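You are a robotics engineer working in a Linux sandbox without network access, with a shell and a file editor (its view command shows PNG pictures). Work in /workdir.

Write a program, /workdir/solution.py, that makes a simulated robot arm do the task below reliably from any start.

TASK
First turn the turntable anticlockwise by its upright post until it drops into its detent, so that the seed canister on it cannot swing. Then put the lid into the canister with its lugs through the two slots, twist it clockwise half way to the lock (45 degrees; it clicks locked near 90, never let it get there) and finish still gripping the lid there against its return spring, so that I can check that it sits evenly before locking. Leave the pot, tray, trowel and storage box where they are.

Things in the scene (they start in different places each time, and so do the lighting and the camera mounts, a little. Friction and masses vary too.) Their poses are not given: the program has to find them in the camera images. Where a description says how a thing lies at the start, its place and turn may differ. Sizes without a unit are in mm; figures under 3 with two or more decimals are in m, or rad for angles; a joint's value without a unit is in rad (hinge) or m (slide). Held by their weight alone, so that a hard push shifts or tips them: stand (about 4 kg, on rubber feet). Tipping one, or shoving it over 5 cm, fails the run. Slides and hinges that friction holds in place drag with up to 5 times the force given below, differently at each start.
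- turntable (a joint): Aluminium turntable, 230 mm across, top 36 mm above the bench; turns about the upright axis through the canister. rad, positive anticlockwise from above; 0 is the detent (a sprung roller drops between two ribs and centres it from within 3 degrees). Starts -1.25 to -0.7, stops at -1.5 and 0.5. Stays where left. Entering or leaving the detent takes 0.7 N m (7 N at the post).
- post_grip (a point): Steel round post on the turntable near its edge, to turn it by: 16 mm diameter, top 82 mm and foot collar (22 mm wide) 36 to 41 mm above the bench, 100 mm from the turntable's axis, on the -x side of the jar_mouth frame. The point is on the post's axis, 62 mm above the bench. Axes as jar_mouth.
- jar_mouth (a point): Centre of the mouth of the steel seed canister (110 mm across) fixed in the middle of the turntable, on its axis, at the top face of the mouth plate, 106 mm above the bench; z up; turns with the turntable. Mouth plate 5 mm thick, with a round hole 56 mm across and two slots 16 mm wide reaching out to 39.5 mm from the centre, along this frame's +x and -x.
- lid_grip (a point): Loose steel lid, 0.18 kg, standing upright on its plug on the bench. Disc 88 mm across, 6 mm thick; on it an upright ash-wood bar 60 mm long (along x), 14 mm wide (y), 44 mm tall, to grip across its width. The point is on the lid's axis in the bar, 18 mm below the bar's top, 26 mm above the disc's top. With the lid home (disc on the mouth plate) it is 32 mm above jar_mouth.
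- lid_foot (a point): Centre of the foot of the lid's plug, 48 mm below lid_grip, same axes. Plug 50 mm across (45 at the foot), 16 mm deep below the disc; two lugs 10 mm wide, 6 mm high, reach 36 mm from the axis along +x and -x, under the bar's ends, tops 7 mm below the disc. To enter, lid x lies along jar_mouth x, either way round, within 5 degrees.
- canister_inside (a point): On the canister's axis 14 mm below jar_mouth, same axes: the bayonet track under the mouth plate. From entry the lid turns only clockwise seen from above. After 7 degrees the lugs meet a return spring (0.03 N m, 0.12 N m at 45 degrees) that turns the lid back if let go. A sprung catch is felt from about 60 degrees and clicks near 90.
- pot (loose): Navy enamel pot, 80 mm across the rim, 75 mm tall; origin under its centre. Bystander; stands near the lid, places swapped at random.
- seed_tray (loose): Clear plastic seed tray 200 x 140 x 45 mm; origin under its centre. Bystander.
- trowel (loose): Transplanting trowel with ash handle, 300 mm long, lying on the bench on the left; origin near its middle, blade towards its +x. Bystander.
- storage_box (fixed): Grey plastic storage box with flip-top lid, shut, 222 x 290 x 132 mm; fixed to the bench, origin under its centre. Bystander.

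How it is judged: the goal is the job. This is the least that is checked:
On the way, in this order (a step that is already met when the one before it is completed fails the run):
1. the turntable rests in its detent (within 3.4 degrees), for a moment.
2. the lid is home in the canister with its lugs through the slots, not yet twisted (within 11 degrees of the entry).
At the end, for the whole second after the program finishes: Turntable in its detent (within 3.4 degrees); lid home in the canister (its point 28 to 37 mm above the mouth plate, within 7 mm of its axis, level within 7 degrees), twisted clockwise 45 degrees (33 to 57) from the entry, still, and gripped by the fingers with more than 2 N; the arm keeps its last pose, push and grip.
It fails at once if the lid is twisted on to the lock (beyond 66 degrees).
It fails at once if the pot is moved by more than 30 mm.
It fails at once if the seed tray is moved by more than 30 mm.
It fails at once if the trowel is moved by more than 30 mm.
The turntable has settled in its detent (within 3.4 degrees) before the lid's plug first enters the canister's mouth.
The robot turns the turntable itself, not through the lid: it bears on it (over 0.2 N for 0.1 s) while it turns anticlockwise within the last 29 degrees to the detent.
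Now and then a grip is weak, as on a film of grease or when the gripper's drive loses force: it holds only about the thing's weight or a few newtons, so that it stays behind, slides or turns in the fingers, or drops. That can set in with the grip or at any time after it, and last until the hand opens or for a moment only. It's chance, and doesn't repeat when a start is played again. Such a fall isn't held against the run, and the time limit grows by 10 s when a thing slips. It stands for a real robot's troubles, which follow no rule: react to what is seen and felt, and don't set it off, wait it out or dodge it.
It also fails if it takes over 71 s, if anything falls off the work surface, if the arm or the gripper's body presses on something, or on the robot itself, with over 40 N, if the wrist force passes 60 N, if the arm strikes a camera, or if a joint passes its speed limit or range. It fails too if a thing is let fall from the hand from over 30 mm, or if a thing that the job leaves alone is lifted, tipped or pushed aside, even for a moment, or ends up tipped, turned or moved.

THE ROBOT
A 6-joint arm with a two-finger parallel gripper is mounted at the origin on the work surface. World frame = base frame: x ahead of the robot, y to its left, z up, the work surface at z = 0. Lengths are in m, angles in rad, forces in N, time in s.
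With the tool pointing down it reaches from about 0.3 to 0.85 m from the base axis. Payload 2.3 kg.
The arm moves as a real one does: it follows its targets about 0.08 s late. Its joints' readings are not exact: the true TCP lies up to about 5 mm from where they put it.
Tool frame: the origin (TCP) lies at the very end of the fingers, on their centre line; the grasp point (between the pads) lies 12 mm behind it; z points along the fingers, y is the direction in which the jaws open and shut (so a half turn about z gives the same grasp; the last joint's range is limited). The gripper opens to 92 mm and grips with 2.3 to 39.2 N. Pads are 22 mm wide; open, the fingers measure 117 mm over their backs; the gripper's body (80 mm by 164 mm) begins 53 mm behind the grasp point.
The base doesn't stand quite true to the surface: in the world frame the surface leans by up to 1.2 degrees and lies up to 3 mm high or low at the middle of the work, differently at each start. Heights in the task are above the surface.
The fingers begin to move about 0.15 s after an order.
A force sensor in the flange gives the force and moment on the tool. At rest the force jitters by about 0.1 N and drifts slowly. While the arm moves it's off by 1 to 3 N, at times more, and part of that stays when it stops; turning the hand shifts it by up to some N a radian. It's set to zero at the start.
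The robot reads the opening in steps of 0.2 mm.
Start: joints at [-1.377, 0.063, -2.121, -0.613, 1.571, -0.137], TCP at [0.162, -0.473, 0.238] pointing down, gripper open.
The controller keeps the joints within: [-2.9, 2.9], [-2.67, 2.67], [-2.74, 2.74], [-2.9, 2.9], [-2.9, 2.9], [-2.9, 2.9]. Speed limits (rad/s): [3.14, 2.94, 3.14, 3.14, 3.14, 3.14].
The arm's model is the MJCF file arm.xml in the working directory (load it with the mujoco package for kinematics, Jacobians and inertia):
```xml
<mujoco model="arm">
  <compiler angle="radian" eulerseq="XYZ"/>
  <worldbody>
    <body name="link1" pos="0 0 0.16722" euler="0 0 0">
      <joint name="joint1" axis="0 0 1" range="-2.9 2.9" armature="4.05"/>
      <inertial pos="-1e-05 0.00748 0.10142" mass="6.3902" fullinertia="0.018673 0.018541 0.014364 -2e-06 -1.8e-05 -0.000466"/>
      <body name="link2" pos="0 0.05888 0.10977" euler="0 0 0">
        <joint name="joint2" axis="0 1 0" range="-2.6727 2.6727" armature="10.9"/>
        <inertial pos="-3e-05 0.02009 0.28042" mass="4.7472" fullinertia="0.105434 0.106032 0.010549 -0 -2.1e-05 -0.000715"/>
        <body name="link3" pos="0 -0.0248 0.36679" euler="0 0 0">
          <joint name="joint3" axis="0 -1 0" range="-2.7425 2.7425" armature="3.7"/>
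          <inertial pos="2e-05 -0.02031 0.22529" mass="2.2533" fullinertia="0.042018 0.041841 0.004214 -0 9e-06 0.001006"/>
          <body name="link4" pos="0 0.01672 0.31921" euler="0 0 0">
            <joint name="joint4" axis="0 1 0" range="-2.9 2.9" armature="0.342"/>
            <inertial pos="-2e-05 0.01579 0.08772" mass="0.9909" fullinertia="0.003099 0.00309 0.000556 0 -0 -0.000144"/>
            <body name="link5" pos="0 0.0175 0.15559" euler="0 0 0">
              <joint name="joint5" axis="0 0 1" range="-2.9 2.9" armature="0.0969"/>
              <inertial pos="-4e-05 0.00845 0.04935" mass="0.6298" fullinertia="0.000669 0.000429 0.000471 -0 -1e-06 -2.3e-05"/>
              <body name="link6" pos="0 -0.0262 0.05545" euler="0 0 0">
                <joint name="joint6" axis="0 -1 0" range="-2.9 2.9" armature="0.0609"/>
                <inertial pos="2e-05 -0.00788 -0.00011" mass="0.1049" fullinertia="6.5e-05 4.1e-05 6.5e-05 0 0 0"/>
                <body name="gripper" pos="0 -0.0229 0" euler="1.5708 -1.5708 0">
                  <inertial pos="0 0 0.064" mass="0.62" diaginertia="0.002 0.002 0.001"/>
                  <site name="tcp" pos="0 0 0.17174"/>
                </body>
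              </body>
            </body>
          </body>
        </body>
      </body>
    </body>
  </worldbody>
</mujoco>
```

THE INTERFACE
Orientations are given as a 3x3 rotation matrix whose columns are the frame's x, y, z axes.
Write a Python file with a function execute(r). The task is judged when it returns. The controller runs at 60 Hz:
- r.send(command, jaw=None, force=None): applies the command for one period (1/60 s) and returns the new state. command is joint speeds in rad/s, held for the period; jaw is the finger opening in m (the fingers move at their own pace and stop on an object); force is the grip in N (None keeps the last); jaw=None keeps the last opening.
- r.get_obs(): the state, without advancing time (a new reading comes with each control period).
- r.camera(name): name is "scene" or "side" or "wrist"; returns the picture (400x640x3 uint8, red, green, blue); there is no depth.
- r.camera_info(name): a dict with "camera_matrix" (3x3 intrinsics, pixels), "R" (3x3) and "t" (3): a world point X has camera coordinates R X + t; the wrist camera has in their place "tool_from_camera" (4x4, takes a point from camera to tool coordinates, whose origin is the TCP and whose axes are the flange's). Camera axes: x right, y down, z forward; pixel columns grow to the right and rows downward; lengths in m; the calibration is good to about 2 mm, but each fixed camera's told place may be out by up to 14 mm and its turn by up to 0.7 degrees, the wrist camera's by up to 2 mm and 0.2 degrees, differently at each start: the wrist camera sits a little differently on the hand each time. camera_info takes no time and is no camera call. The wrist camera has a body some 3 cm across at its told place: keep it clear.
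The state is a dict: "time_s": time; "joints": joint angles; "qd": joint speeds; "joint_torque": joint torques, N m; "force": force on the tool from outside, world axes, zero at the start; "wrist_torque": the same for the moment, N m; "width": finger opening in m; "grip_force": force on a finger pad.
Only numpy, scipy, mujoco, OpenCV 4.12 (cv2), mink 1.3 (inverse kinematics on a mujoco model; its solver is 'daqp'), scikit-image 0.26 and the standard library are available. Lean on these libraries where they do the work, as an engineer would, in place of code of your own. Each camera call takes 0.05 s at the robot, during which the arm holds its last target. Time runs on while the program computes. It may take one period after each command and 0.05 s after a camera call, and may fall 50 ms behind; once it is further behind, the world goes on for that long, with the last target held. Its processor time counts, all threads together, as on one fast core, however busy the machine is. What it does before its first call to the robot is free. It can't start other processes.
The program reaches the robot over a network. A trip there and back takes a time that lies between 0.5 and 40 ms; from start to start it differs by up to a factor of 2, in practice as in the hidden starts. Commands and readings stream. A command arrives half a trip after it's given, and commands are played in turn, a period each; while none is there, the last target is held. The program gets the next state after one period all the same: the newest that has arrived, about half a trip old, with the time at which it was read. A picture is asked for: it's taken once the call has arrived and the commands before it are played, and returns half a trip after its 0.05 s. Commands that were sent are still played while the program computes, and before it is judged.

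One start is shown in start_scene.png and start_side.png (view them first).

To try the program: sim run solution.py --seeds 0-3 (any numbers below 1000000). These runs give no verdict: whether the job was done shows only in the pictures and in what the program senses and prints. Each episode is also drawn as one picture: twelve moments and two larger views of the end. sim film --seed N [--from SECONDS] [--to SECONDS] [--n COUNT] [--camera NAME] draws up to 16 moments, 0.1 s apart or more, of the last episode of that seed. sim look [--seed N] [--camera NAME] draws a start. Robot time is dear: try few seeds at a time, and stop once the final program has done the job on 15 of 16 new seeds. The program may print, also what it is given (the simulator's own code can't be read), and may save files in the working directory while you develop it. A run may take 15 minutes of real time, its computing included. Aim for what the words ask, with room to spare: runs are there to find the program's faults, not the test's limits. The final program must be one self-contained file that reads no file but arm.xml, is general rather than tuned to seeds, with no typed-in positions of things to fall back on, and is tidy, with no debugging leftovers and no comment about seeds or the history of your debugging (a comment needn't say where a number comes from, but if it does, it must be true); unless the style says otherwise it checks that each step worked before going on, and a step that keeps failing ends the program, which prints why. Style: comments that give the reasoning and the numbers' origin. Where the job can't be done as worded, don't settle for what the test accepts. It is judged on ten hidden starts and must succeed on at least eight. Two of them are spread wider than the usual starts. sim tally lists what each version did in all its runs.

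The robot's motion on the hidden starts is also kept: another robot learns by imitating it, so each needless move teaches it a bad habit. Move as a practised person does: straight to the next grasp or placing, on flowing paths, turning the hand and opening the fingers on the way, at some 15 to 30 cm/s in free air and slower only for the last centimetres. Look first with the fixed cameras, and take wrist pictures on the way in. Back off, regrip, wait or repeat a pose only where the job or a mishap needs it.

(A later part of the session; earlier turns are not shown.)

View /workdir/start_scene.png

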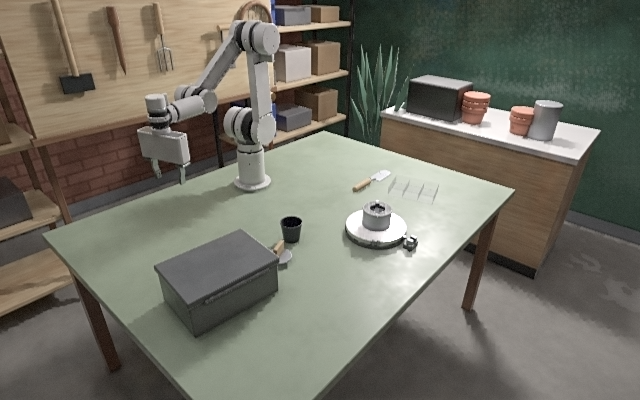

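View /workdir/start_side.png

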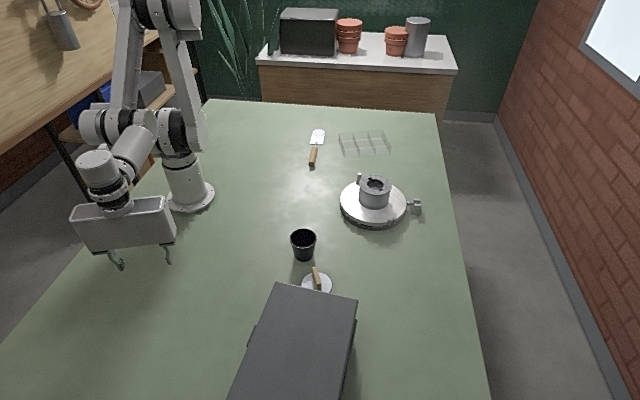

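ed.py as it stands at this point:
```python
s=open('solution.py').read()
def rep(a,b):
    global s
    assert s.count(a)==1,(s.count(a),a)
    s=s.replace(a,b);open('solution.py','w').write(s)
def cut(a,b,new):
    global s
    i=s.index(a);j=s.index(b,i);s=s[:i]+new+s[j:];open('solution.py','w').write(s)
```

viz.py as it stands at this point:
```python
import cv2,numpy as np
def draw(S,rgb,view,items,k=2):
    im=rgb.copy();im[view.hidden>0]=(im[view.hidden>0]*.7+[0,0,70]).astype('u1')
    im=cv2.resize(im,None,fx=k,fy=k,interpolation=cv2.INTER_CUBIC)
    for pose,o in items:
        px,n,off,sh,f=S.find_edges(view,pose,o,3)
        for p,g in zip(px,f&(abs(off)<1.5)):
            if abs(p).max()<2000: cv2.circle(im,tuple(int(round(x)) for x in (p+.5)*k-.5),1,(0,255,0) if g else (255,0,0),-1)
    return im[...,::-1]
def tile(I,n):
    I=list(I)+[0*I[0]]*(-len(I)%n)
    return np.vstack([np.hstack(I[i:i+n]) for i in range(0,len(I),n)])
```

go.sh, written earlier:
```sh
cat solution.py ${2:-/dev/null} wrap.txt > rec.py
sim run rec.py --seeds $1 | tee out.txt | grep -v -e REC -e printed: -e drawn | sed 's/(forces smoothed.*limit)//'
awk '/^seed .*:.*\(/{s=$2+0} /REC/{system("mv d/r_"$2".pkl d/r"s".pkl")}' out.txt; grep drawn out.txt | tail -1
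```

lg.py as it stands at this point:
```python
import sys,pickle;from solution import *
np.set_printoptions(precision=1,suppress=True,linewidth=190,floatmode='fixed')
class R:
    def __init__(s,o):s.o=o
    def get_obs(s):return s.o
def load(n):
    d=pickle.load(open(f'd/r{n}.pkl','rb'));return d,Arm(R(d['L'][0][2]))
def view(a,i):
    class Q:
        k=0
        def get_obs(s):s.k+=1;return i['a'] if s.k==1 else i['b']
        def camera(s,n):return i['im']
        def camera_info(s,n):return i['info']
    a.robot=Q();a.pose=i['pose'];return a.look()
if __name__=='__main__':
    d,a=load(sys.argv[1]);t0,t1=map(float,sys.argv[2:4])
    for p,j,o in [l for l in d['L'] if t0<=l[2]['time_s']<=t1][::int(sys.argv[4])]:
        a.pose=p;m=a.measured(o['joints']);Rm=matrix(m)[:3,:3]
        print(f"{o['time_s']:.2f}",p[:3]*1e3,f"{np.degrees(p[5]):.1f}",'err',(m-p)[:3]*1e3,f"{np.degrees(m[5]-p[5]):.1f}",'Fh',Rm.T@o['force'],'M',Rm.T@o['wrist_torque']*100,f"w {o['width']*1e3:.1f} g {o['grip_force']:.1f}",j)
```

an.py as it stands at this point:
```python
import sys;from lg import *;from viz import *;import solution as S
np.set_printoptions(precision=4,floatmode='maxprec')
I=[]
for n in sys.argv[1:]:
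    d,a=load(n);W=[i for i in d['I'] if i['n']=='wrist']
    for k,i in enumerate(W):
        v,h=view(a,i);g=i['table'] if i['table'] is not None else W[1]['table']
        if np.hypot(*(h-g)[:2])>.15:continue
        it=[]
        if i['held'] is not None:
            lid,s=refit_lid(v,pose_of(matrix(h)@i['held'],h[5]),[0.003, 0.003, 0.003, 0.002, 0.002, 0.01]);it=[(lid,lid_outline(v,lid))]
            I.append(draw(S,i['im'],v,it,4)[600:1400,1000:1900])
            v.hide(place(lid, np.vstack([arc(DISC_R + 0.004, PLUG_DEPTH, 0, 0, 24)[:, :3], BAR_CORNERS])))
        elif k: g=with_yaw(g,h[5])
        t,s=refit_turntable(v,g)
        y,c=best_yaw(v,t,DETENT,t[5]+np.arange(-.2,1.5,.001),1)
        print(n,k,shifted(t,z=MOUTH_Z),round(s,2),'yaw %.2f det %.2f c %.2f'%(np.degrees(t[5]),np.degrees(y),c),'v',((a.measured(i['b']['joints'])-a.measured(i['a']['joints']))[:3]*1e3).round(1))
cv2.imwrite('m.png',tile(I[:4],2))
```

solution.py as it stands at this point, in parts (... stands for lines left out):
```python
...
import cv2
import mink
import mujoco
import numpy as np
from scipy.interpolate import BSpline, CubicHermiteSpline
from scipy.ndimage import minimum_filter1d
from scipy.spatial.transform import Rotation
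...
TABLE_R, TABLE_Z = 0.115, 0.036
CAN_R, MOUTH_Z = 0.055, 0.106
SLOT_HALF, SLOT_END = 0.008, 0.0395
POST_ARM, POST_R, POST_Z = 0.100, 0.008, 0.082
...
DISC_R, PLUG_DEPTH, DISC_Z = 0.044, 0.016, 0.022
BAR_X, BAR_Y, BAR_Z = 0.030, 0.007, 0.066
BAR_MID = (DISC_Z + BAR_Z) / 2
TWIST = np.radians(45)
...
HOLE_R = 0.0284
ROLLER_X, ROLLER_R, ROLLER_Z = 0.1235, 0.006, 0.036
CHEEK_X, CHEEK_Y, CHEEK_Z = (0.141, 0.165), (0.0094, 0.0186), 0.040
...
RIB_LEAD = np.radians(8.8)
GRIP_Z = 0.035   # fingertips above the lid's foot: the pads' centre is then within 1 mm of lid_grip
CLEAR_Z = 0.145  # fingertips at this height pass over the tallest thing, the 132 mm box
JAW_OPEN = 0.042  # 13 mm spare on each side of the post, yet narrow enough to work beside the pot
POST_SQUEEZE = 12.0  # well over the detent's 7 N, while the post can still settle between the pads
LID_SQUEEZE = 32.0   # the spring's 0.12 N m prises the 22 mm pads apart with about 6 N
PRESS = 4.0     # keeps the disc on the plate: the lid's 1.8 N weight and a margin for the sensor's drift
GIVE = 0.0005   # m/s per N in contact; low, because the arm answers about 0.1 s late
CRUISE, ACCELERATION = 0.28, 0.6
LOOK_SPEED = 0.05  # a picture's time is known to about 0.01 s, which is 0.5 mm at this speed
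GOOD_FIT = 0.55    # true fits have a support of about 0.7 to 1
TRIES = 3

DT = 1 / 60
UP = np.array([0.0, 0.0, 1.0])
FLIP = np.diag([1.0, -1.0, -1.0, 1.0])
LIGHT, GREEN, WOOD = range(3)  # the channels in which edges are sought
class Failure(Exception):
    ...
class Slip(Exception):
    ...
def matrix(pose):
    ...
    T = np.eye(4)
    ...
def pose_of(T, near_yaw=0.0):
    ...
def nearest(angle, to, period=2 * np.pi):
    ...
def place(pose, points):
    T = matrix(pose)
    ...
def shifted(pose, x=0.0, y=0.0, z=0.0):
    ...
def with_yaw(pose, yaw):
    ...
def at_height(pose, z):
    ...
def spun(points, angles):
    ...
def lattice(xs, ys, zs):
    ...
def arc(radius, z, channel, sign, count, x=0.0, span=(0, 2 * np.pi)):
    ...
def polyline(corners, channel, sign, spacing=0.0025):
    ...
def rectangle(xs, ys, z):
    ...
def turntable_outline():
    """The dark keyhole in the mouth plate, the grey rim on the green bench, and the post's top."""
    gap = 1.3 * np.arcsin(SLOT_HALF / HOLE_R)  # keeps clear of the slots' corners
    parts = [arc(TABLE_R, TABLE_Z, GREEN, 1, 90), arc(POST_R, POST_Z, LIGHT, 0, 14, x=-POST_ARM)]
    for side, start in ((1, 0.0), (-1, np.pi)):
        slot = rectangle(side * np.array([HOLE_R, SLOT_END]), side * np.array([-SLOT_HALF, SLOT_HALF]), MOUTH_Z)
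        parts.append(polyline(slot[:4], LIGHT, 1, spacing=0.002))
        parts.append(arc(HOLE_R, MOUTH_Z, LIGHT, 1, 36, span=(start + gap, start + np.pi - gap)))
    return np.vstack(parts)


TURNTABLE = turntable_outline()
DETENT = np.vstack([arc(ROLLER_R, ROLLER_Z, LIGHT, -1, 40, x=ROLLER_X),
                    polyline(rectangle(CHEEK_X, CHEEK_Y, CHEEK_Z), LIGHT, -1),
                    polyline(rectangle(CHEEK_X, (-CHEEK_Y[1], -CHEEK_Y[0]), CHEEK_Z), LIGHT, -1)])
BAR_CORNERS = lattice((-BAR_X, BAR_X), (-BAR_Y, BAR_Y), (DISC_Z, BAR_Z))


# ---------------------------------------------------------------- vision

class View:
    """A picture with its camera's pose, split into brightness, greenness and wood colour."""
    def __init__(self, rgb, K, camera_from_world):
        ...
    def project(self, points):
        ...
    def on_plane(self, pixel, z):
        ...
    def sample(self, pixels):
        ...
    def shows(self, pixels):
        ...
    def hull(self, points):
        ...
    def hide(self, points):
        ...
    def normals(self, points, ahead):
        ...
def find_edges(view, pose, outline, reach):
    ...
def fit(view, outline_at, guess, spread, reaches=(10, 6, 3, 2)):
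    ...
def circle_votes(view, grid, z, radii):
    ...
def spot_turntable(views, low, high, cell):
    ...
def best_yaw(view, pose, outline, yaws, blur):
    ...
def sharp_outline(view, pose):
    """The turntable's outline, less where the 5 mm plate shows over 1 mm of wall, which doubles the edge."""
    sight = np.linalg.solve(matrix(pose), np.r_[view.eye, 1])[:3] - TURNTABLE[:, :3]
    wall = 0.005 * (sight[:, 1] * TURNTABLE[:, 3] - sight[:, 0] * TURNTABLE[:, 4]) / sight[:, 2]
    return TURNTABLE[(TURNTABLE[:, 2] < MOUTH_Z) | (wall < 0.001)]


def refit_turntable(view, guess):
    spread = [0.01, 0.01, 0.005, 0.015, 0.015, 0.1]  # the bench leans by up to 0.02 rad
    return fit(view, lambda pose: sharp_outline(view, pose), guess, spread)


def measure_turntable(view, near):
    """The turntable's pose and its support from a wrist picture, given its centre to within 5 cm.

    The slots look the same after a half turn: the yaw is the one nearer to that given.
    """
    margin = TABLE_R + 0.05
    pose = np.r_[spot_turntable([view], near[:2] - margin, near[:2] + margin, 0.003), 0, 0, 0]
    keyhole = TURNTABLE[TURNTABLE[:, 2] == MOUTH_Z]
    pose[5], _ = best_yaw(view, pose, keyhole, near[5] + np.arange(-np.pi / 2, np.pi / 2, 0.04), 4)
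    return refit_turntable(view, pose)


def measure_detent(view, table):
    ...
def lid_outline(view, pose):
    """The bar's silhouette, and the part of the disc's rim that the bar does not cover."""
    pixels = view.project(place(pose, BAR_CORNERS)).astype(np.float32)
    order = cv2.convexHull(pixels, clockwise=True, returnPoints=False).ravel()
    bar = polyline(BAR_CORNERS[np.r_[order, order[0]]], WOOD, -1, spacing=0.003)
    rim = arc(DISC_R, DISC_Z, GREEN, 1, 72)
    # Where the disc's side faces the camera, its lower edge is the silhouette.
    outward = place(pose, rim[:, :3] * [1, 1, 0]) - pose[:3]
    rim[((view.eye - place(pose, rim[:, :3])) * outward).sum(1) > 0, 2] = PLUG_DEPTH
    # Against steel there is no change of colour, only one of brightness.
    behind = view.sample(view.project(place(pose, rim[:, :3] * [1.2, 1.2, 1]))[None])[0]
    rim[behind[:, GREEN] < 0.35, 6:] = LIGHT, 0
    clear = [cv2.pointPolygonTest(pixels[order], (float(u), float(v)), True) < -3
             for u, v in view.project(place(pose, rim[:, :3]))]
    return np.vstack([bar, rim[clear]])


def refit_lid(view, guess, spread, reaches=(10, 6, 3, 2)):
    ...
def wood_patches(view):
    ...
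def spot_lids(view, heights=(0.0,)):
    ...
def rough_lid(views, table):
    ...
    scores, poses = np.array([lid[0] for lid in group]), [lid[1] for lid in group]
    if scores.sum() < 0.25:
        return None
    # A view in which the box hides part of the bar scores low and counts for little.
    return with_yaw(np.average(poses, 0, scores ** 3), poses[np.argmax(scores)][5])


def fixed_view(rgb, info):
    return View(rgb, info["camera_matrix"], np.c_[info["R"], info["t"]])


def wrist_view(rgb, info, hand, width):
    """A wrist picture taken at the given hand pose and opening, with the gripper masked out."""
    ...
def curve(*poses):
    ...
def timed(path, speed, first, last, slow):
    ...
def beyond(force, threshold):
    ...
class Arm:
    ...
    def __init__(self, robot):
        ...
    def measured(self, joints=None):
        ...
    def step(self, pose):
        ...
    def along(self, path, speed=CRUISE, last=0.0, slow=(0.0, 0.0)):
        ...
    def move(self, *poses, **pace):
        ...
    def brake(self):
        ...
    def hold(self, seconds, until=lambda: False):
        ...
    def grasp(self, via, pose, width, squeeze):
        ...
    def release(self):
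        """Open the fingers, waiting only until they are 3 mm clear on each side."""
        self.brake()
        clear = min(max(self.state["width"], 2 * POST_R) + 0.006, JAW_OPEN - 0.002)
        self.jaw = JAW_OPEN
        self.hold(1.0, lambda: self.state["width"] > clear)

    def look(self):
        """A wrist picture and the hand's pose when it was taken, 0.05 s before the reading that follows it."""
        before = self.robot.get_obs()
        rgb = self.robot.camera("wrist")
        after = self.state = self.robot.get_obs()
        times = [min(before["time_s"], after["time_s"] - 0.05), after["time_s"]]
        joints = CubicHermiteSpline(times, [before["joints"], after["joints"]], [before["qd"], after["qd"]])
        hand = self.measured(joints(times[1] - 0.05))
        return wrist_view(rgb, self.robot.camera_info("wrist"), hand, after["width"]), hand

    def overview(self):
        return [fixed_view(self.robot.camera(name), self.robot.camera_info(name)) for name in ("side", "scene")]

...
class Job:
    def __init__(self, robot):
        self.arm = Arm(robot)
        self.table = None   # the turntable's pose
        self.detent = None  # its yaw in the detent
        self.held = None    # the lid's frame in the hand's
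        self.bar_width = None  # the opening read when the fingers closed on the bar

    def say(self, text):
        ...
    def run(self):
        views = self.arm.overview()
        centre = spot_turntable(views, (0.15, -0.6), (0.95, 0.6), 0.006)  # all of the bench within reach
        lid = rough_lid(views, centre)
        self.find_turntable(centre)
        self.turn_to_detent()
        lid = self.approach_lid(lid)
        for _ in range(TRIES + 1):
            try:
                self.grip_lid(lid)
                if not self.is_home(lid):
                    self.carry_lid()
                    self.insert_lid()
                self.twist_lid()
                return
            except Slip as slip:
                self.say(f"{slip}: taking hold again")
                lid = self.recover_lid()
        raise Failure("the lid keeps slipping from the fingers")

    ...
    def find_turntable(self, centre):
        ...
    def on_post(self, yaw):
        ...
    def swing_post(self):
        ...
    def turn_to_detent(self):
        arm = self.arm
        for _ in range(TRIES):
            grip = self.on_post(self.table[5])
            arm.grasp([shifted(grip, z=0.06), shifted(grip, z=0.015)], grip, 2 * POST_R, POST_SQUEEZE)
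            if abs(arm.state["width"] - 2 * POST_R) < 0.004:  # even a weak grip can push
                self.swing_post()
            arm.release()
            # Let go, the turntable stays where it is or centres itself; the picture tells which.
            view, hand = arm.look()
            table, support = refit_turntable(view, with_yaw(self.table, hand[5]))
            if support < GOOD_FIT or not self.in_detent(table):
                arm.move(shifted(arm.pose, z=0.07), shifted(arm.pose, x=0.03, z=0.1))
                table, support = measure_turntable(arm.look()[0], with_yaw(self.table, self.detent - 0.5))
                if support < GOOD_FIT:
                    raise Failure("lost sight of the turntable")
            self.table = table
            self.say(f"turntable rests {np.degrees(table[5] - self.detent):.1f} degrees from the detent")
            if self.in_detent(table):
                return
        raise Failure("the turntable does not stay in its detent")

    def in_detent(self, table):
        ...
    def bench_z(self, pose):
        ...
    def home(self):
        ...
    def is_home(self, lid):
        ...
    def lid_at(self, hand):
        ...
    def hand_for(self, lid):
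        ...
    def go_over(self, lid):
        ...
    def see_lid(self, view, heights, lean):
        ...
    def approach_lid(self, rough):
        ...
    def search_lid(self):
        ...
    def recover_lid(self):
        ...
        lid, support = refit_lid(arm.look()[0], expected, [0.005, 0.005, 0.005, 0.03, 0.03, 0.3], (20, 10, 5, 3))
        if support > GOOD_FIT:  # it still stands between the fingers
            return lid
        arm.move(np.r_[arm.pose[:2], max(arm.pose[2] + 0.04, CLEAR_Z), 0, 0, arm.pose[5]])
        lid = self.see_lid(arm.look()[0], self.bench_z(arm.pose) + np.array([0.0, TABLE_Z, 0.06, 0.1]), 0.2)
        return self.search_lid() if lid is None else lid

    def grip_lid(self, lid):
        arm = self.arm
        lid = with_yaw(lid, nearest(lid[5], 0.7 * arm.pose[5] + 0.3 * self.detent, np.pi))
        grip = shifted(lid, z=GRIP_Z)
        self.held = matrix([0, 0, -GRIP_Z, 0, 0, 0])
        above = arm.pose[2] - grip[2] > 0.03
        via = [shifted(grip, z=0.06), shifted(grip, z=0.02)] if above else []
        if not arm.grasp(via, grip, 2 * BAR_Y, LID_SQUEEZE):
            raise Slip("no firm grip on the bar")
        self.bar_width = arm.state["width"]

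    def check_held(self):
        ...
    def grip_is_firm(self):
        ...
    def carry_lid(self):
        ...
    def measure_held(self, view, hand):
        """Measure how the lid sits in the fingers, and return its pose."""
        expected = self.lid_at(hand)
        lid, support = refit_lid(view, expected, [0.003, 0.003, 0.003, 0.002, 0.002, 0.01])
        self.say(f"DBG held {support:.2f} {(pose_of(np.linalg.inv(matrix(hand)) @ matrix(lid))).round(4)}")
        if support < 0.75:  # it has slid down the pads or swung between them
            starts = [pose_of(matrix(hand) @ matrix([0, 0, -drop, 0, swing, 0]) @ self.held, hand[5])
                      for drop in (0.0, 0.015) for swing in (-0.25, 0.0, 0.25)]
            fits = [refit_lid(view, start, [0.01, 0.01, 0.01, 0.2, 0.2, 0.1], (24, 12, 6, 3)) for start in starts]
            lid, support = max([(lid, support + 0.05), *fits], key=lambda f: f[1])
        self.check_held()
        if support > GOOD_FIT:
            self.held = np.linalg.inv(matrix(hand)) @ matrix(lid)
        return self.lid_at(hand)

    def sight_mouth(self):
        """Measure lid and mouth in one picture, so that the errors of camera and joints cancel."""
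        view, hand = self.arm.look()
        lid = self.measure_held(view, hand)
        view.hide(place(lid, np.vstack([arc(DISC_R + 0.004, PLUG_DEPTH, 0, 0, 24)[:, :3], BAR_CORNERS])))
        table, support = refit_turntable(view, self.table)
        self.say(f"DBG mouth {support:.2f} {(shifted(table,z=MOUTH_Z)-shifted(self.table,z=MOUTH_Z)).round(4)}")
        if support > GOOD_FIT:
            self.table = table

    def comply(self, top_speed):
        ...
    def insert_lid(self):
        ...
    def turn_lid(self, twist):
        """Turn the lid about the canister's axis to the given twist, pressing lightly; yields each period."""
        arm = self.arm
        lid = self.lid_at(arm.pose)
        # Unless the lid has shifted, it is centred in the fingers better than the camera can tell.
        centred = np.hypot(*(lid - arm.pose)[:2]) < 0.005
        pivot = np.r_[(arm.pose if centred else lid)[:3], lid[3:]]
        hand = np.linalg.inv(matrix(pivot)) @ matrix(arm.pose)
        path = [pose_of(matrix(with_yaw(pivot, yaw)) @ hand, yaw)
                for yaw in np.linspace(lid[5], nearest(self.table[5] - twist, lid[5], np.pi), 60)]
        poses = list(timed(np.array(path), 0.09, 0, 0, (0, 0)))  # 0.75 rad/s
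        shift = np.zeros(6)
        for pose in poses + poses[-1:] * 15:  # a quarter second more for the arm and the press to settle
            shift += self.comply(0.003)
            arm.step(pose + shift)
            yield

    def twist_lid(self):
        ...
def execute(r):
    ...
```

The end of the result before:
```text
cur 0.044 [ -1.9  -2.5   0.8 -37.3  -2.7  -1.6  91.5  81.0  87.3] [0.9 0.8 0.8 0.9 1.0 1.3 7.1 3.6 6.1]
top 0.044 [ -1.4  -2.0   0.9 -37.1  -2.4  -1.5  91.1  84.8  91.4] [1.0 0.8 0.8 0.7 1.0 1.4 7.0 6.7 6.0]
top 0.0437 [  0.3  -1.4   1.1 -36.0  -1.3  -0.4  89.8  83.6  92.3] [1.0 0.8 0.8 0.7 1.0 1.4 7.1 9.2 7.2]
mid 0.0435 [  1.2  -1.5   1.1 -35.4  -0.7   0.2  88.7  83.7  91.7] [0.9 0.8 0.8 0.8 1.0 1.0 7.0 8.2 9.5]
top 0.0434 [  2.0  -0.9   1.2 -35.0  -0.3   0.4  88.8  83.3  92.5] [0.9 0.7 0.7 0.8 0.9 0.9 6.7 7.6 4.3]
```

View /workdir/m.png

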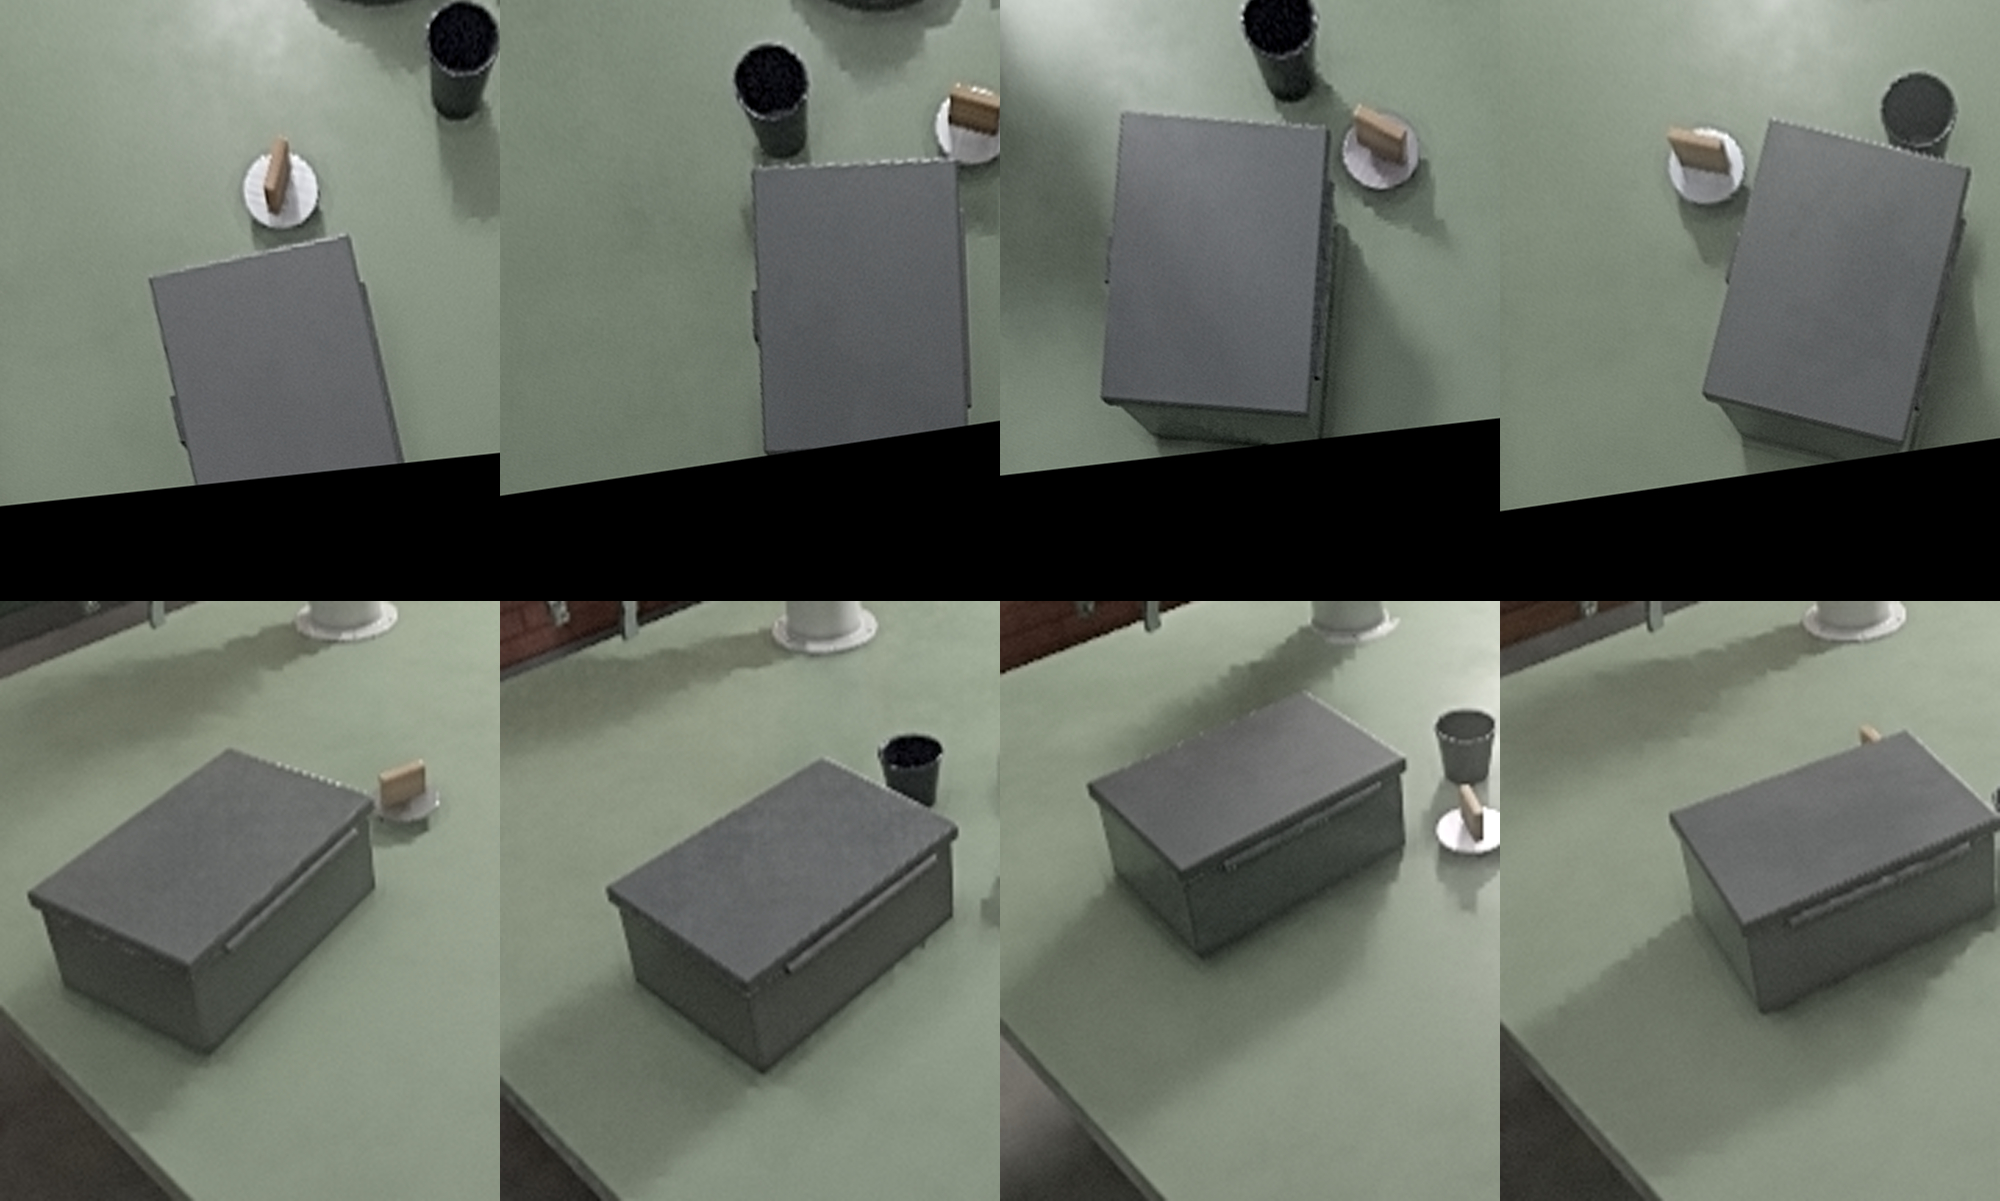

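```bash
cd /workdir; python3 - <<'E'
from ed import *
cut('    rim = arc(DISC_R, DISC_Z, GREEN','    # Against steel','''    rim = arc(DISC_R - 0.0004, DISC_Z, GREEN, 1, 72)  # by trial seatings, the rim shows this much small
''')
rep('''TWIST =''','''# The storage box's frame is under its centre. Its half sizes include 8 mm each of hinge and latch along x.
BOX_X, BOX_Y, BOX_Z = 0.111, 0.145, 0.132
POT_Z = 0.075
TWIST =''')
rep('''BAR_CORNERS =''','''BOX_TOP = polyline(rectangle((0.008 - BOX_X, BOX_X - 0.008), (-BOX_Y, BOX_Y), BOX_Z), GREEN, 1, spacing=0.008)
# Points on the lower part of the gripper's body, in the hand's frame.
HAND_BODY = lattice(np.linspace(-0.04, 0.04, 17), np.linspace(-0.082, 0.082, 21), (0.065, 0.085, 0.105))
BAR_CORNERS =''')
rep('''def fixed_view''','''def measure_box(view):
    """The storage box's pose, or None: a grey rectangle of its size and height with green around it."""
    cell = 0.012
    x, y = np.meshgrid(np.arange(0.05, 1.0, cell), np.arange(-0.9, 0.6, cell))
    pixels = view.project(np.dstack([x, y, BOX_Z + 0 * x]))
    grey = np.where(view.sample(pixels)[..., GREEN] < 0.3, 1.0, -1.0) * view.shows(pixels)
    v, u = cell * np.mgrid[-18:19, -18:19]
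    matches = []
    for yaw in np.arange(-np.pi / 2, np.pi / 2, 0.12):
        c, s = np.cos(yaw), np.sin(yaw)
        outside = np.maximum(np.abs(c * u + s * v) - BOX_X + 0.008, np.abs(c * v - s * u) - BOX_Y)
        top, band = outside < 0, (outside > 0) & (outside < 0.03)
        match = cv2.filter2D(grey, -1, top / top.sum() - 0.7 * band / band.sum(), borderType=cv2.BORDER_CONSTANT)
        matches.append((match.max(), x.flat[match.argmax()], y.flat[match.argmax()], 0, 0, 0, yaw))
    pose, support = fit(view, lambda _: BOX_TOP, max(matches)[1:], ON_BENCH, (14, 8, 4, 3))
    return pose if support > 0.3 else None  # the hinge, the lid and the pot spoil parts of the edge


def box_clearance(box, hand):
    """The least distance from the gripper's body to the storage box; negative if they overlap."""
    x, y, z = (np.linalg.inv(matrix(box)) @ matrix(hand))[:3] @ np.c_[HAND_BODY, np.ones(len(HAND_BODY))].T
    return np.max([np.abs(x) - BOX_X, np.abs(y) - BOX_Y, z - BOX_Z], 0).min()


def fixed_view''')
rep('''TRIES = 3
''','''ON_BENCH = (0.02, 0.02, 1e-5, 1e-5, 1e-5, 0.2)  # a fit's spread that leaves only x, y and yaw free
TRIES = 3
''')
E
cat > v7.py <<'E'
from lg import *;from viz import *;import solution as S,os,time
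np.set_printoptions(precision=3);I=[]
for n in range(12):
    d=pickle.load(open(f'd/s{n}.pkl','rb'));V=[fixed_view(*d[k]) for k in('side','scene')];t=time.time();b=measure_box(V[0]);t=time.time()-t
    l=spot_lids(V[0])[0][1];l2,s=refit_lid(V[0],l,ON_BENCH,(4,3,2))
    q=np.linalg.inv(matrix(b))@np.r_[l2[:3],1]
    print(n,b[[0,1,5]],round(t,3),round(fit(V[0],lambda _:BOX_TOP,b,ON_BENCH,(2,))[1],2),(l2-l)[[0,1,5]],round(s,2),'dist %.3f clear %.3f'%(np.linalg.norm(np.maximum(abs(q[:2])-[BOX_X,BOX_Y],0)),box_clearance(b,shifted(l2,z=.035))))
    if os.path.exists(f'd/r{n}.pkl'):
        d,a=load(n);W=[i for i in d['I'] if i['n']=='wrist'];k=[i['held'] is not None for i in W].index(True);v,h=view(a,W[k-1])
        p=spot_lids(v)[0][1];w,s=refit_lid(v,p,[.02,.02,.0055,.01,.01,.3]);b[:3]+=(w-l2)[:3]
        im=W[k-1]['im'][...,::-1].copy()
        for p in v.project(place(b,BOX_TOP[:,:3])):
            if abs(p).max()<2000:cv2.circle(im,tuple(p.round().astype(int).tolist()),1,(0,0,255),-1)
        I.append(im)
cv2.imwrite('m.png',tile(I,3))
E
python3 v7.py
```

View /workdir/m.png

```text
0 [ 0.481 -0.593  0.217] 0.05 0.88 [ 0.001 -0.001  0.000] 0.93 dist 0.133 clear 0.067
1 [ 0.508 -0.552  0.264] 0.048 0.85 [ 0.000 -0.001  0.014] 0.98 dist 0.079 clear 0.028
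2 [ 0.561 -0.504  0.044] 0.048 0.94 [ 0.000  0.000 -0.021] 0.87 dist 0.115 clear 0.027
3 [ 0.543 -0.525  0.185] 0.048 0.86 [ 0.001 -0.001 -0.046] 0.95 dist 0.191 clear 0.125
4 [ 0.518 -0.554  0.017] 0.048 0.88 [ 0.002 -0.003 -0.123] 0.93 dist 0.144 clear 0.058
5 [ 0.553 -0.543 -0.105] 0.052 0.56 [-0.001  0.000 -0.035] 0.82 dist 0.033 clear -0.032
6 [ 0.415 -0.462 -0.071] 0.041 0.74 [-0.000 -0.001 -0.051] 0.93 dist 0.067 clear -0.011
7 [ 0.535 -0.563  0.199] 0.05 0.85 [-0.000 -0.000 -0.028] 0.87 dist 0.098 clear 0.022
8 [ 0.539 -0.479 -0.242] 0.04 0.72 [ 0.002 -0.004 -0.004] 0.9 dist 0.095 clear 0.047
9 [ 0.469 -0.423 -0.139] 0.054 0.76 [ 0.001 -0.003  0.002] 0.84 dist 0.091 clear 0.009
10 [ 0.440 -0.521 -0.046] 0.05 0.69 [ 0.001 -0.002 -0.219] 0.83 dist 0.097 clear 0.007
11 [ 0.513 -0.477 -0.180] 0.05 0.81 [ 0.001 -0.002 -0.002] 0.95 dist 0.135 clear 0.053
```

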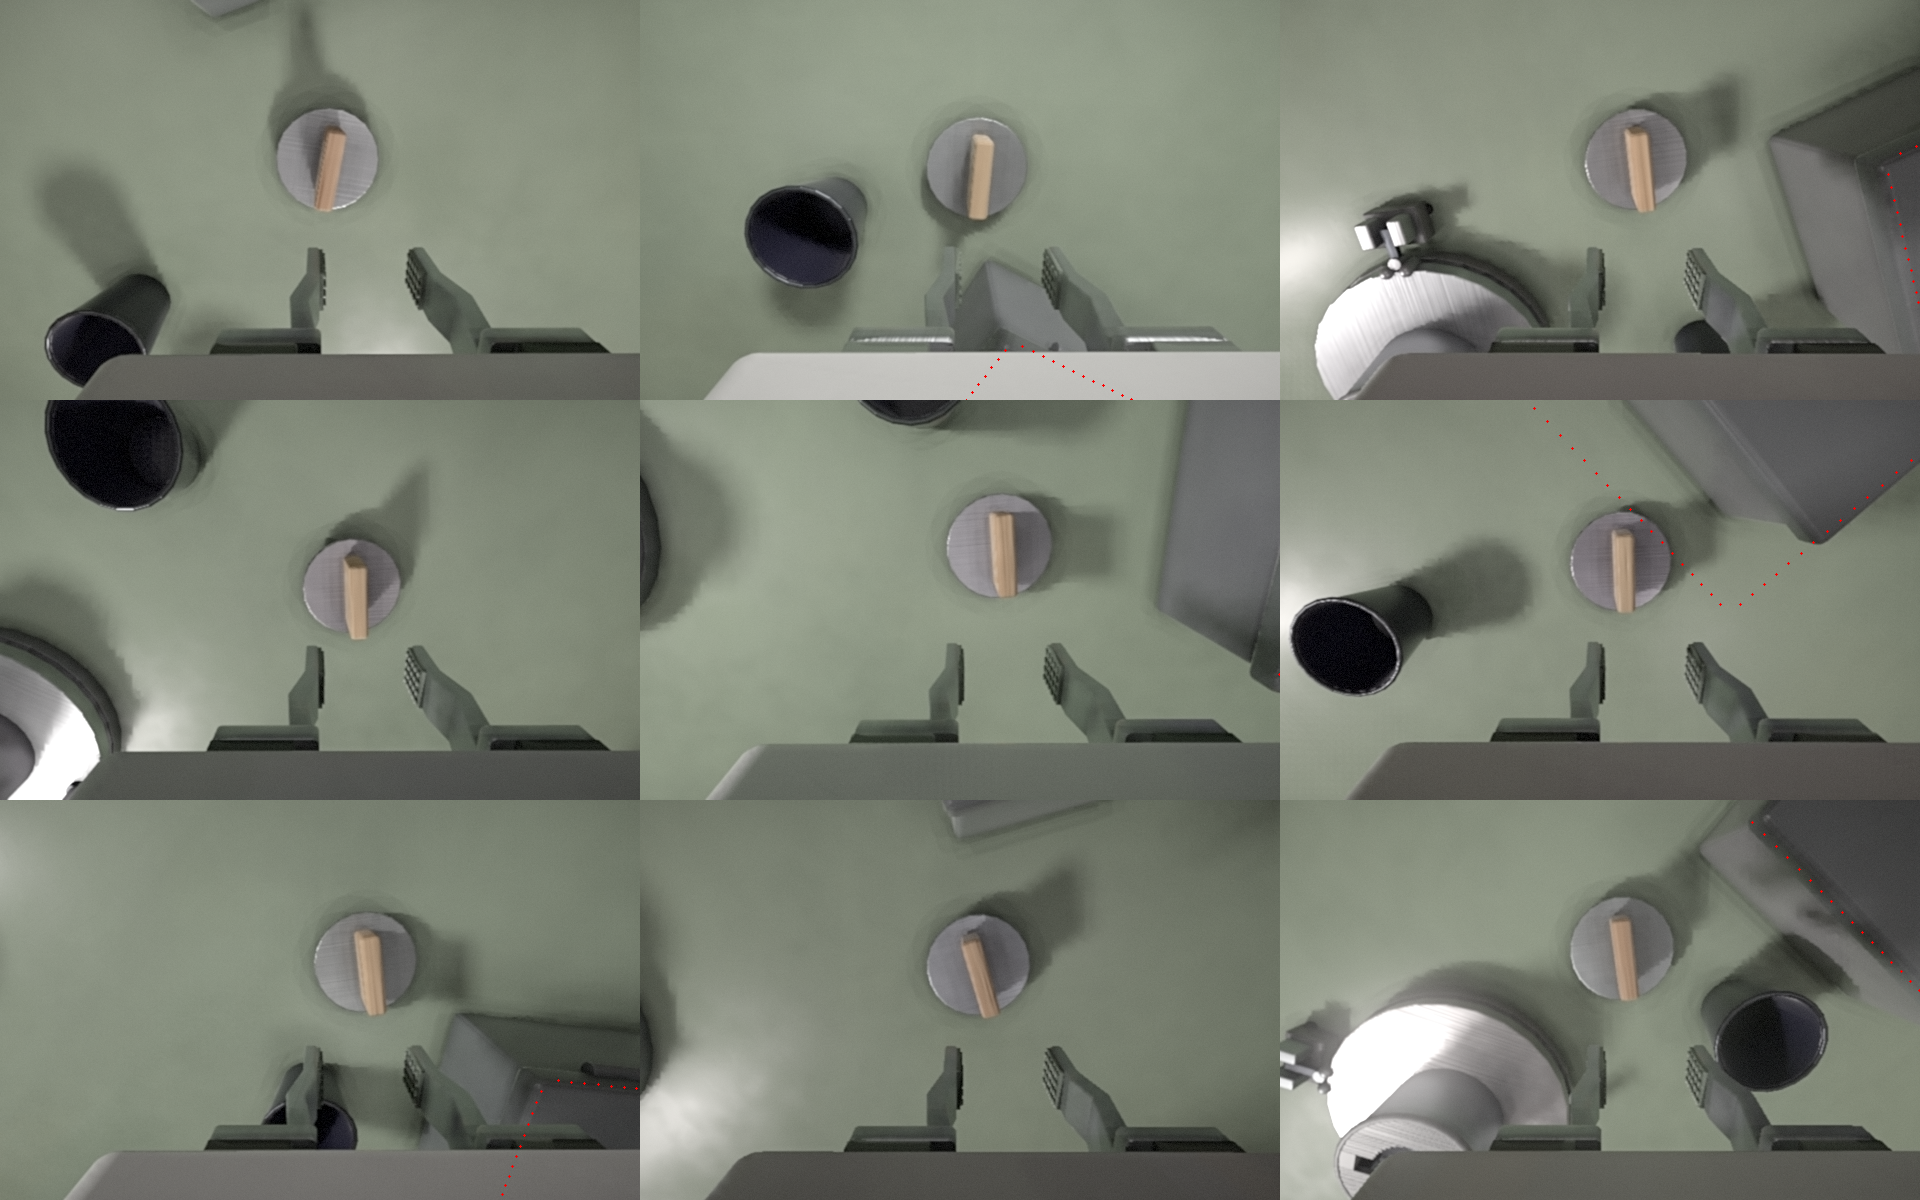

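```bash
cd /workdir; python3 - <<'E'
from ed import *
rep('DISC_R - 0.0004','DISC_R - 0.0005')
rep('POT_Z = 0.075\n','')
rep('''    grey = np.where(view.sample(pixels)[..., GREEN] < 0.3, 1.0, -1.0) * view.shows(pixels)
''','''    # Green on the top counts heavily against a match; parts outside the picture count for nothing.
    grey = np.where(view.sample(pixels)[..., GREEN] < 0.3, 1.0, -3.0) * view.shows(pixels)
''')
rep('''        match = cv2.filter2D(grey, -1, top / top.sum() - 0.7 * band / band.sum(), borderType=cv2.BORDER_CONSTANT)
''','''        match = (cv2.filter2D(grey, -1, 1.0 * top, borderType=cv2.BORDER_CONSTANT)
                 - cv2.filter2D(np.maximum(grey, 0), -1, 3.0 * band, borderType=cv2.BORDER_REPLICATE))
''')
cut('# Points on the lower part','BAR_CORNERS =','''# The underside of the gripper's body, in the hand's frame.
HAND_BODY = lattice(np.linspace(-0.04, 0.04, 17), np.linspace(-0.082, 0.082, 34), [0.065])
''')
cut('def box_clearance','def fixed_view','''def box_clearance(box, hand):
    """The least distance from the gripper's body to the storage box; negative if they overlap."""
    x, y, z = ((place(hand, HAND_BODY) - box[:3]) @ matrix(box)[:3, :3]).T
    return np.max([np.abs(x) - BOX_X, np.abs(y) - BOX_Y, z - BOX_Z], 0).min()


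''')
cut('    def look(self)','        return wrist_view(rgb, self.robot','''    def look(self):
        """A wrist picture and the hand's pose when it was taken, from the readings before and after."""
        before = self.robot.get_obs()
        rgb = self.robot.camera("wrist")
        after = self.state = self.robot.get_obs()
        share = PICTURE_AGE / max(after["time_s"] - before["time_s"], 0.05)
        hand = self.measured(share * before["joints"] + (1 - share) * after["joints"])
''')
rep('LOOK_SPEED = 0.05 ','''PICTURE_AGE = 0.064  # before the next reading; found by comparing pictures taken in motion and at rest
LOOK_SPEED = 0.05 ''')
rep('''def refit_turntable(view, guess):
    spread = [0.01, 0.01, 0.005, 0.015, 0.015, 0.1]  # the bench leans by up to 0.02 rad
''','''def refit_turntable(view, guess, spread):
''')
rep("    return refit_turntable(view, pose)\n","    return refit_turntable(view, pose, [0.01, 0.01, 0.005, 0.015, 0.015, 0.1])  # the bench leans up to 0.02\n")
rep("refit_turntable(view, with_yaw(self.table, hand[5]))","refit_turntable(view, with_yaw(self.table, hand[5]), [*STAND_SPREAD, 0.1])")
rep("refit_turntable(view, self.table)","refit_turntable(view, self.table, [*STAND_SPREAD, 0.002])")
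rep("TRIES = 3\n","STAND_SPREAD = (0.005, 0.005, 0.0003, 0.001, 0.001)  # the first, whole view tells height and tilt best\nTRIES = 3\n")
rep('''        lid = rough_lid(views, centre)
''','''        lid = rough_lid(views, centre)
        self.box = measure_box(views[0])
''')
rep('''        lid = self.approach_lid(lid)
''','''        lid = self.approach_lid(lid)
        self.align_box(views, lid)
''')
rep('''        self.held = None ''','''        self.box = None     # the storage box's pose
        self.held = None ''')
cut('    def grip_lid','        above = arm.pose[2]','''    def align_box(self, views, lid):
        """Take the fixed camera's error out of the box's pose: it misplaces box and lid alike."""
        view = views[0]
        if self.box is None:
            view = views[1]
            self.box = measure_box(view)
        if self.box is None:
            raise Failure("cannot find the storage box, so cannot keep clear of it")
        seen = [pose for _, pose in spot_lids(view) if np.hypot(*(pose - lid)[:2]) < 0.05]
        if seen:
            self.box[:3] += (lid - refit_lid(view, seen[0], ON_BENCH, (4, 2))[0])[:3]

    def plan_grip(self, lid):
        """The smallest offset of the hand, along and across the bar, that keeps its body 10 mm off the box.

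        At the bar the body hangs lower than the box's top. The pads stay on the bar up to 15 mm
        along it; across it, the nearer finger draws the lid to the middle as the jaws close.
        """
        offsets = lattice(np.linspace(-0.015, 0.015, 7), np.linspace(-0.03, 0.03, 13), [GRIP_Z])
        offsets = offsets[np.argsort(np.hypot(1.5 * offsets[:, 0], offsets[:, 1]))]
        clearances = []
        for offset in offsets:
            clearances.append(box_clearance(self.box, shifted(lid, *offset)))
            if clearances[-1] > 0.01:
                break
        if max(clearances) < 0:
            raise Failure("the lid stands too close to the storage box for the gripper")
        return offsets[np.argmax(clearances)]

    def grip_lid(self, lid):
        arm = self.arm
        lid = with_yaw(lid, nearest(lid[5], 0.7 * arm.pose[5] + 0.3 * self.detent, np.pi))
        along, across, up = self.plan_grip(lid)
        self.say(f"DBG grip {along:.3f} {across:.3f} clear {box_clearance(self.box, shifted(lid,z=up)):.3f} lid {lid.round(3)}")
        grip = shifted(lid, along, across, up)
        self.held = matrix([-along, 0, -up, 0, 0, 0])
        arm.jaw = max(JAW_OPEN, 2 * (BAR_Y + abs(across) + 0.008))
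''')
rep('''        # Unless the lid has shifted, it is centred in the fingers better than the camera can tell.
        centred = np.hypot(*(lid - arm.pose)[:2]) < 0.005
        pivot = np.r_[(arm.pose if centred else lid)[:3], lid[3:]]
''','''        # Across the jaws the fingers centre the lid better than the camera can tell.
        pivot = shifted(lid, y=-self.held[1, 3])
''')
rep("if support < 0.75:","if support < 0.7:")
E
sed -i 's/t,s=refit_turntable(v,g)/t,s=refit_turntable(v,g,[.01,.01,.005,.015,.015,.1])/' an.py
python3 v7.py; bash go.sh 5-6;  bash go.sh 9-14
```

```text
0 [ 0.481 -0.594  0.217] 0.09 0.88 [ 0.001 -0.001  0.001] 0.93 dist 0.132 clear 0.067
1 [ 0.508 -0.552  0.264] 0.061 0.85 [ 0.000 -0.001  0.014] 0.98 dist 0.079 clear 0.028
2 [ 0.561 -0.504  0.045] 0.059 0.94 [ 0.000  0.000 -0.015] 0.86 dist 0.115 clear 0.028
3 [ 0.543 -0.525  0.185] 0.059 0.87 [ 0.001 -0.001 -0.048] 0.95 dist 0.191 clear 0.125
4 [ 0.518 -0.554  0.017] 0.06 0.88 [ 0.002 -0.003 -0.120] 0.93 dist 0.144 clear 0.058
5 [ 0.546 -0.604 -0.107] 0.057 0.79 [-0.001  0.000 -0.035] 0.82 dist 0.094 clear 0.009
6 [ 0.415 -0.462 -0.071] 0.056 0.74 [-0.000 -0.001 -0.050] 0.94 dist 0.067 clear -0.010
7 [ 0.535 -0.563  0.199] 0.059 0.85 [-0.000 -0.000 -0.028] 0.87 dist 0.098 clear 0.021
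8 [ 0.539 -0.479 -0.242] 0.059 0.72 [ 0.002 -0.004 -0.005] 0.89 dist 0.095 clear 0.046
9 [ 0.469 -0.423 -0.139] 0.082 0.76 [ 0.001 -0.003  0.002] 0.84 dist 0.091 clear 0.009
10 [ 0.440 -0.521 -0.046] 0.06 0.69 [ 0.001 -0.002 -0.220] 0.83 dist 0.097 clear 0.007
11 [ 0.513 -0.477 -0.180] 0.07 0.81 [ 0.001 -0.002  0.001] 0.95 dist 0.135 clear 0.053
seed 5: ran (19.68 s, 0.09 s of it while the program computed)
  peaks : {'wrist_N': 11.94, 'joint_speed': 0.39}
      3.5 s  turntable is 70 degrees from its detent
      6.4 s  DBG feel -0.3
      7.2 s  turntable rests 1.0 degrees from the detent
     10.5 s  DBG grip 0.000 0.005 clear 0.007 lid [ 0.516 -0.359 -0.002  0.006 -0.01  -0.855]
     14.8 s  DBG held 0.81 [ 0.0005  0.0008 -0.0383  0.     -0.     -0.0029]
     14.8 s  DBG mouth 0.92 [ 0.0011 -0.0004  0.0001 -0.0002 -0.0005  0.0001]
     16.8 s  lid stopped 0.7 mm above its seat
     18.3 s  DBG held 0.81 [ 0.0002  0.0005 -0.0379 -0.     -0.0001 -0.0018]
     18.3 s  lid twisted 45.0 degrees, 0.9 mm above its seat, spring 0.01 N m, grip 32 N
     18.4 s  done: holding the lid half way to the lock
seed 6: ran (17.67 s, 0.08 s of it while the program computed)
  peaks : {'wrist_N': 10.59, 'joint_speed': 0.41}
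      3.2 s  turntable is 41 degrees from its detent
      5.6 s  DBG feel -0.2
      6.4 s  turntable rests 0.9 degrees from the detent
      8.8 s  DBG grip 0.000 0.030 clear -0.011 lid [ 0.575 -0.286  0.007 -0.004  0.002 -0.478]
     12.7 s  DBG held 0.79 [-0.0015  0.0006 -0.0403 -0.0004 -0.0002  0.0107]
     12.7 s  DBG mouth 0.94 [ 0.0003 -0.0002  0.0001  0.      0.0002 -0.0001]
     14.8 s  lid stopped -0.4 mm above its seat
     16.3 s  DBG held 0.82 [-0.0015  0.0001 -0.0421 -0.0007 -0.0003  0.0196]
     16.3 s  lid twisted 44.5 degrees, -1.9 mm above its seat, spring 0.23 N m, grip 32 N
     16.3 s  done: holding the lid half way to the lock
2 run
seed 6 drawn, picture: /workdir/pics/film_27_6.png
seed 9: ran (16.6 s, 0.07 s of it while the program computed)
  peaks : {'wrist_N': 14.42, 'joint_speed': 0.49}
      3.2 s  turntable is 49 degrees from its detent
      5.7 s  DBG feel -0.7
      6.5 s  turntable rests 0.4 degrees from the detent
      8.3 s  DBG grip -0.005 0.005 clear 0.005 lid [ 0.6   -0.207  0.004 -0.011 -0.005 -0.895]
     11.5 s  DBG held 0.72 [ 0.0043  0.     -0.04   -0.0003 -0.0003  0.0046]
     11.5 s  DBG mouth 0.92 [ 0.0006  0.0003 -0.0001 -0.0002 -0.0003 -0.0004]
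     13.7 s  lid stopped -1.2 mm above its seat
     15.2 s  DBG held 0.91 [ 0.0043  0.0001 -0.0386 -0.0002 -0.0002  0.0047]
     15.2 s  lid twisted 45.0 degrees, 0.1 mm above its seat, spring 0.09 N m, grip 32 N
     15.3 s  done: holding the lid half way to the lock
seed 10: ran (17.42 s, 0.07 s of it while the program computed)
  peaks : {'wrist_N': 10.5, 'joint_speed': 0.48}
      3.0 s  turntable is 56 degrees from its detent
      5.7 s  DBG feel 1.2
      6.5 s  turntable rests 0.6 degrees from the detent
      8.8 s  DBG grip 0.005 0.005 clear 0.005 lid [ 0.391 -0.299  0.002  0.012  0.001  0.542]
     12.4 s  DBG held 0.88 [-0.0062  0.0024 -0.0386  0.0001 -0.0001  0.0004]
     12.4 s  DBG mouth 0.93 [ 0.     -0.0008  0.0001  0.      0.0002 -0.    ]
     14.5 s  lid stopped -1.0 mm above its seat
     16.1 s  DBG held 0.91 [-0.0059  0.0021 -0.0378  0.0001  0.      0.0066]
     16.1 s  lid twisted 44.6 degrees, -0.1 mm above its seat, spring 0.07 N m, grip 32 N
     16.1 s  done: holding the lid half way to the lock
seed 11: ran (17.78 s, 0.1 s of it while the program computed)
  peaks : {'wrist_N': 12.37, 'joint_speed': 0.54}
      3.3 s  turntable is 67 degrees from its detent
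      6.3 s  DBG feel 0.1
      7.1 s  turntable rests -1.1 degrees from the detent
      9.3 s  DBG grip 0.000 0.000 clear 0.047 lid [ 0.512 -0.198  0.002 -0.008 -0.023  0.53 ]
     12.7 s  DBG held 0.85 [-0.0018  0.0007 -0.0393 -0.     -0.0001  0.0024]
     12.7 s  DBG mouth 0.90 [ 0.0003 -0.0003 -0.     -0.0003 -0.0001 -0.    ]
     14.9 s  lid stopped -0.8 mm above its seat
     16.4 s  DBG held 0.82 [-0.0018  0.0003 -0.0385 -0.0002 -0.0001  0.0074]
     16.4 s  lid twisted 44.7 degrees, 0.3 mm above its seat, spring 0.15 N m, grip 32 N
     16.4 s  done: holding the lid half way to the lock
seed 12: ran (18.82 s, 0.09 s of it while the program computed)
  peaks : {'wrist_N': 11.63, 'joint_speed': 0.39}
      3.4 s  turntable is 61 degrees from its detent
      6.2 s  DBG feel -0.2
      7.0 s  turntable rests 0.1 degrees from the detent
     10.0 s  DBG grip -0.005 0.000 clear 0.007 lid [ 0.687 -0.204  0.012 -0.022 -0.028 -1.13 ]
     13.8 s  DBG held 0.79 [ 0.0049  0.0014 -0.0391  0.0001 -0.0001 -0.0018]
     13.8 s  DBG mouth 0.83 [ 0.0012 -0.      0.0001  0.0001 -0.0002  0.    ]
     15.9 s  lid stopped -0.8 mm above its seat
     17.5 s  DBG held 0.87 [ 0.005   0.0013 -0.0378 -0.0004 -0.0003  0.0083]
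     17.5 s  lid twisted 44.5 degrees, 0.4 mm above its seat, spring 0.11 N m, grip 32 N
     17.5 s  done: holding the lid half way to the lock
seed 13: ran (16.91 s, 0.09 s of it while the program computed)
  peaks : {'wrist_N': 10.36, 'joint_speed': 0.7}
      3.1 s  turntable is 69 degrees from its detent
      6.0 s  DBG feel -0.5
      6.8 s  turntable rests 0.6 degrees from the detent
      8.8 s  DBG grip 0.000 0.000 clear 0.076 lid [ 0.512 -0.168  0.003  0.002  0.002  1.097]
     12.0 s  DBG held 0.69 [-0.0017  0.0002 -0.0382 -0.0007 -0.0005  0.0117]
     12.0 s  DBG mouth 0.92 [ 0.0004 -0.0004 -0.     -0.0002 -0.0001 -0.0005]
     14.0 s  lid stopped 1.1 mm above its seat
     15.6 s  DBG held 0.83 [-0.      0.0001 -0.0373  0.0042 -0.0466  0.0283]
     15.6 s  lid twisted 44.5 degrees, 1.3 mm above its seat, spring 0.14 N m, grip 32 N
     15.6 s  done: holding the lid half way to the lock
seed 14: ran (17.52 s, 0.08 s of it while the program computed)
  peaks : {'wrist_N': 9.91, 'joint_speed': 0.42}
      3.3 s  turntable is 52 degrees from its detent
      6.0 s  DBG feel -0.6
      6.8 s  turntable rests -0.4 degrees from the detent
      9.1 s  DBG grip 0.000 0.000 clear 0.207 lid [ 0.698 -0.108  0.008 -0.015 -0.029 -0.835]
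     12.6 s  DBG held 0.95 [ 0.0001  0.0007 -0.0381  0.0005  0.0003 -0.0087]
     12.6 s  DBG mouth 0.88 [ 0.001  -0.0003  0.     -0.0002 -0.0002  0.    ]
     14.6 s  lid stopped 1.0 mm above its seat
     16.2 s  DBG held 0.78 [-0.0004  0.0006 -0.0392  0.0006  0.0002 -0.0152]
     16.2 s  lid twisted 45.4 degrees, -0.3 mm above its seat, spring 0.15 N m, grip 32 N
     16.2 s  done: holding the lid half way to the lock
6 run
seed 14 drawn, picture: /workdir/pics/film_33_14.png
```

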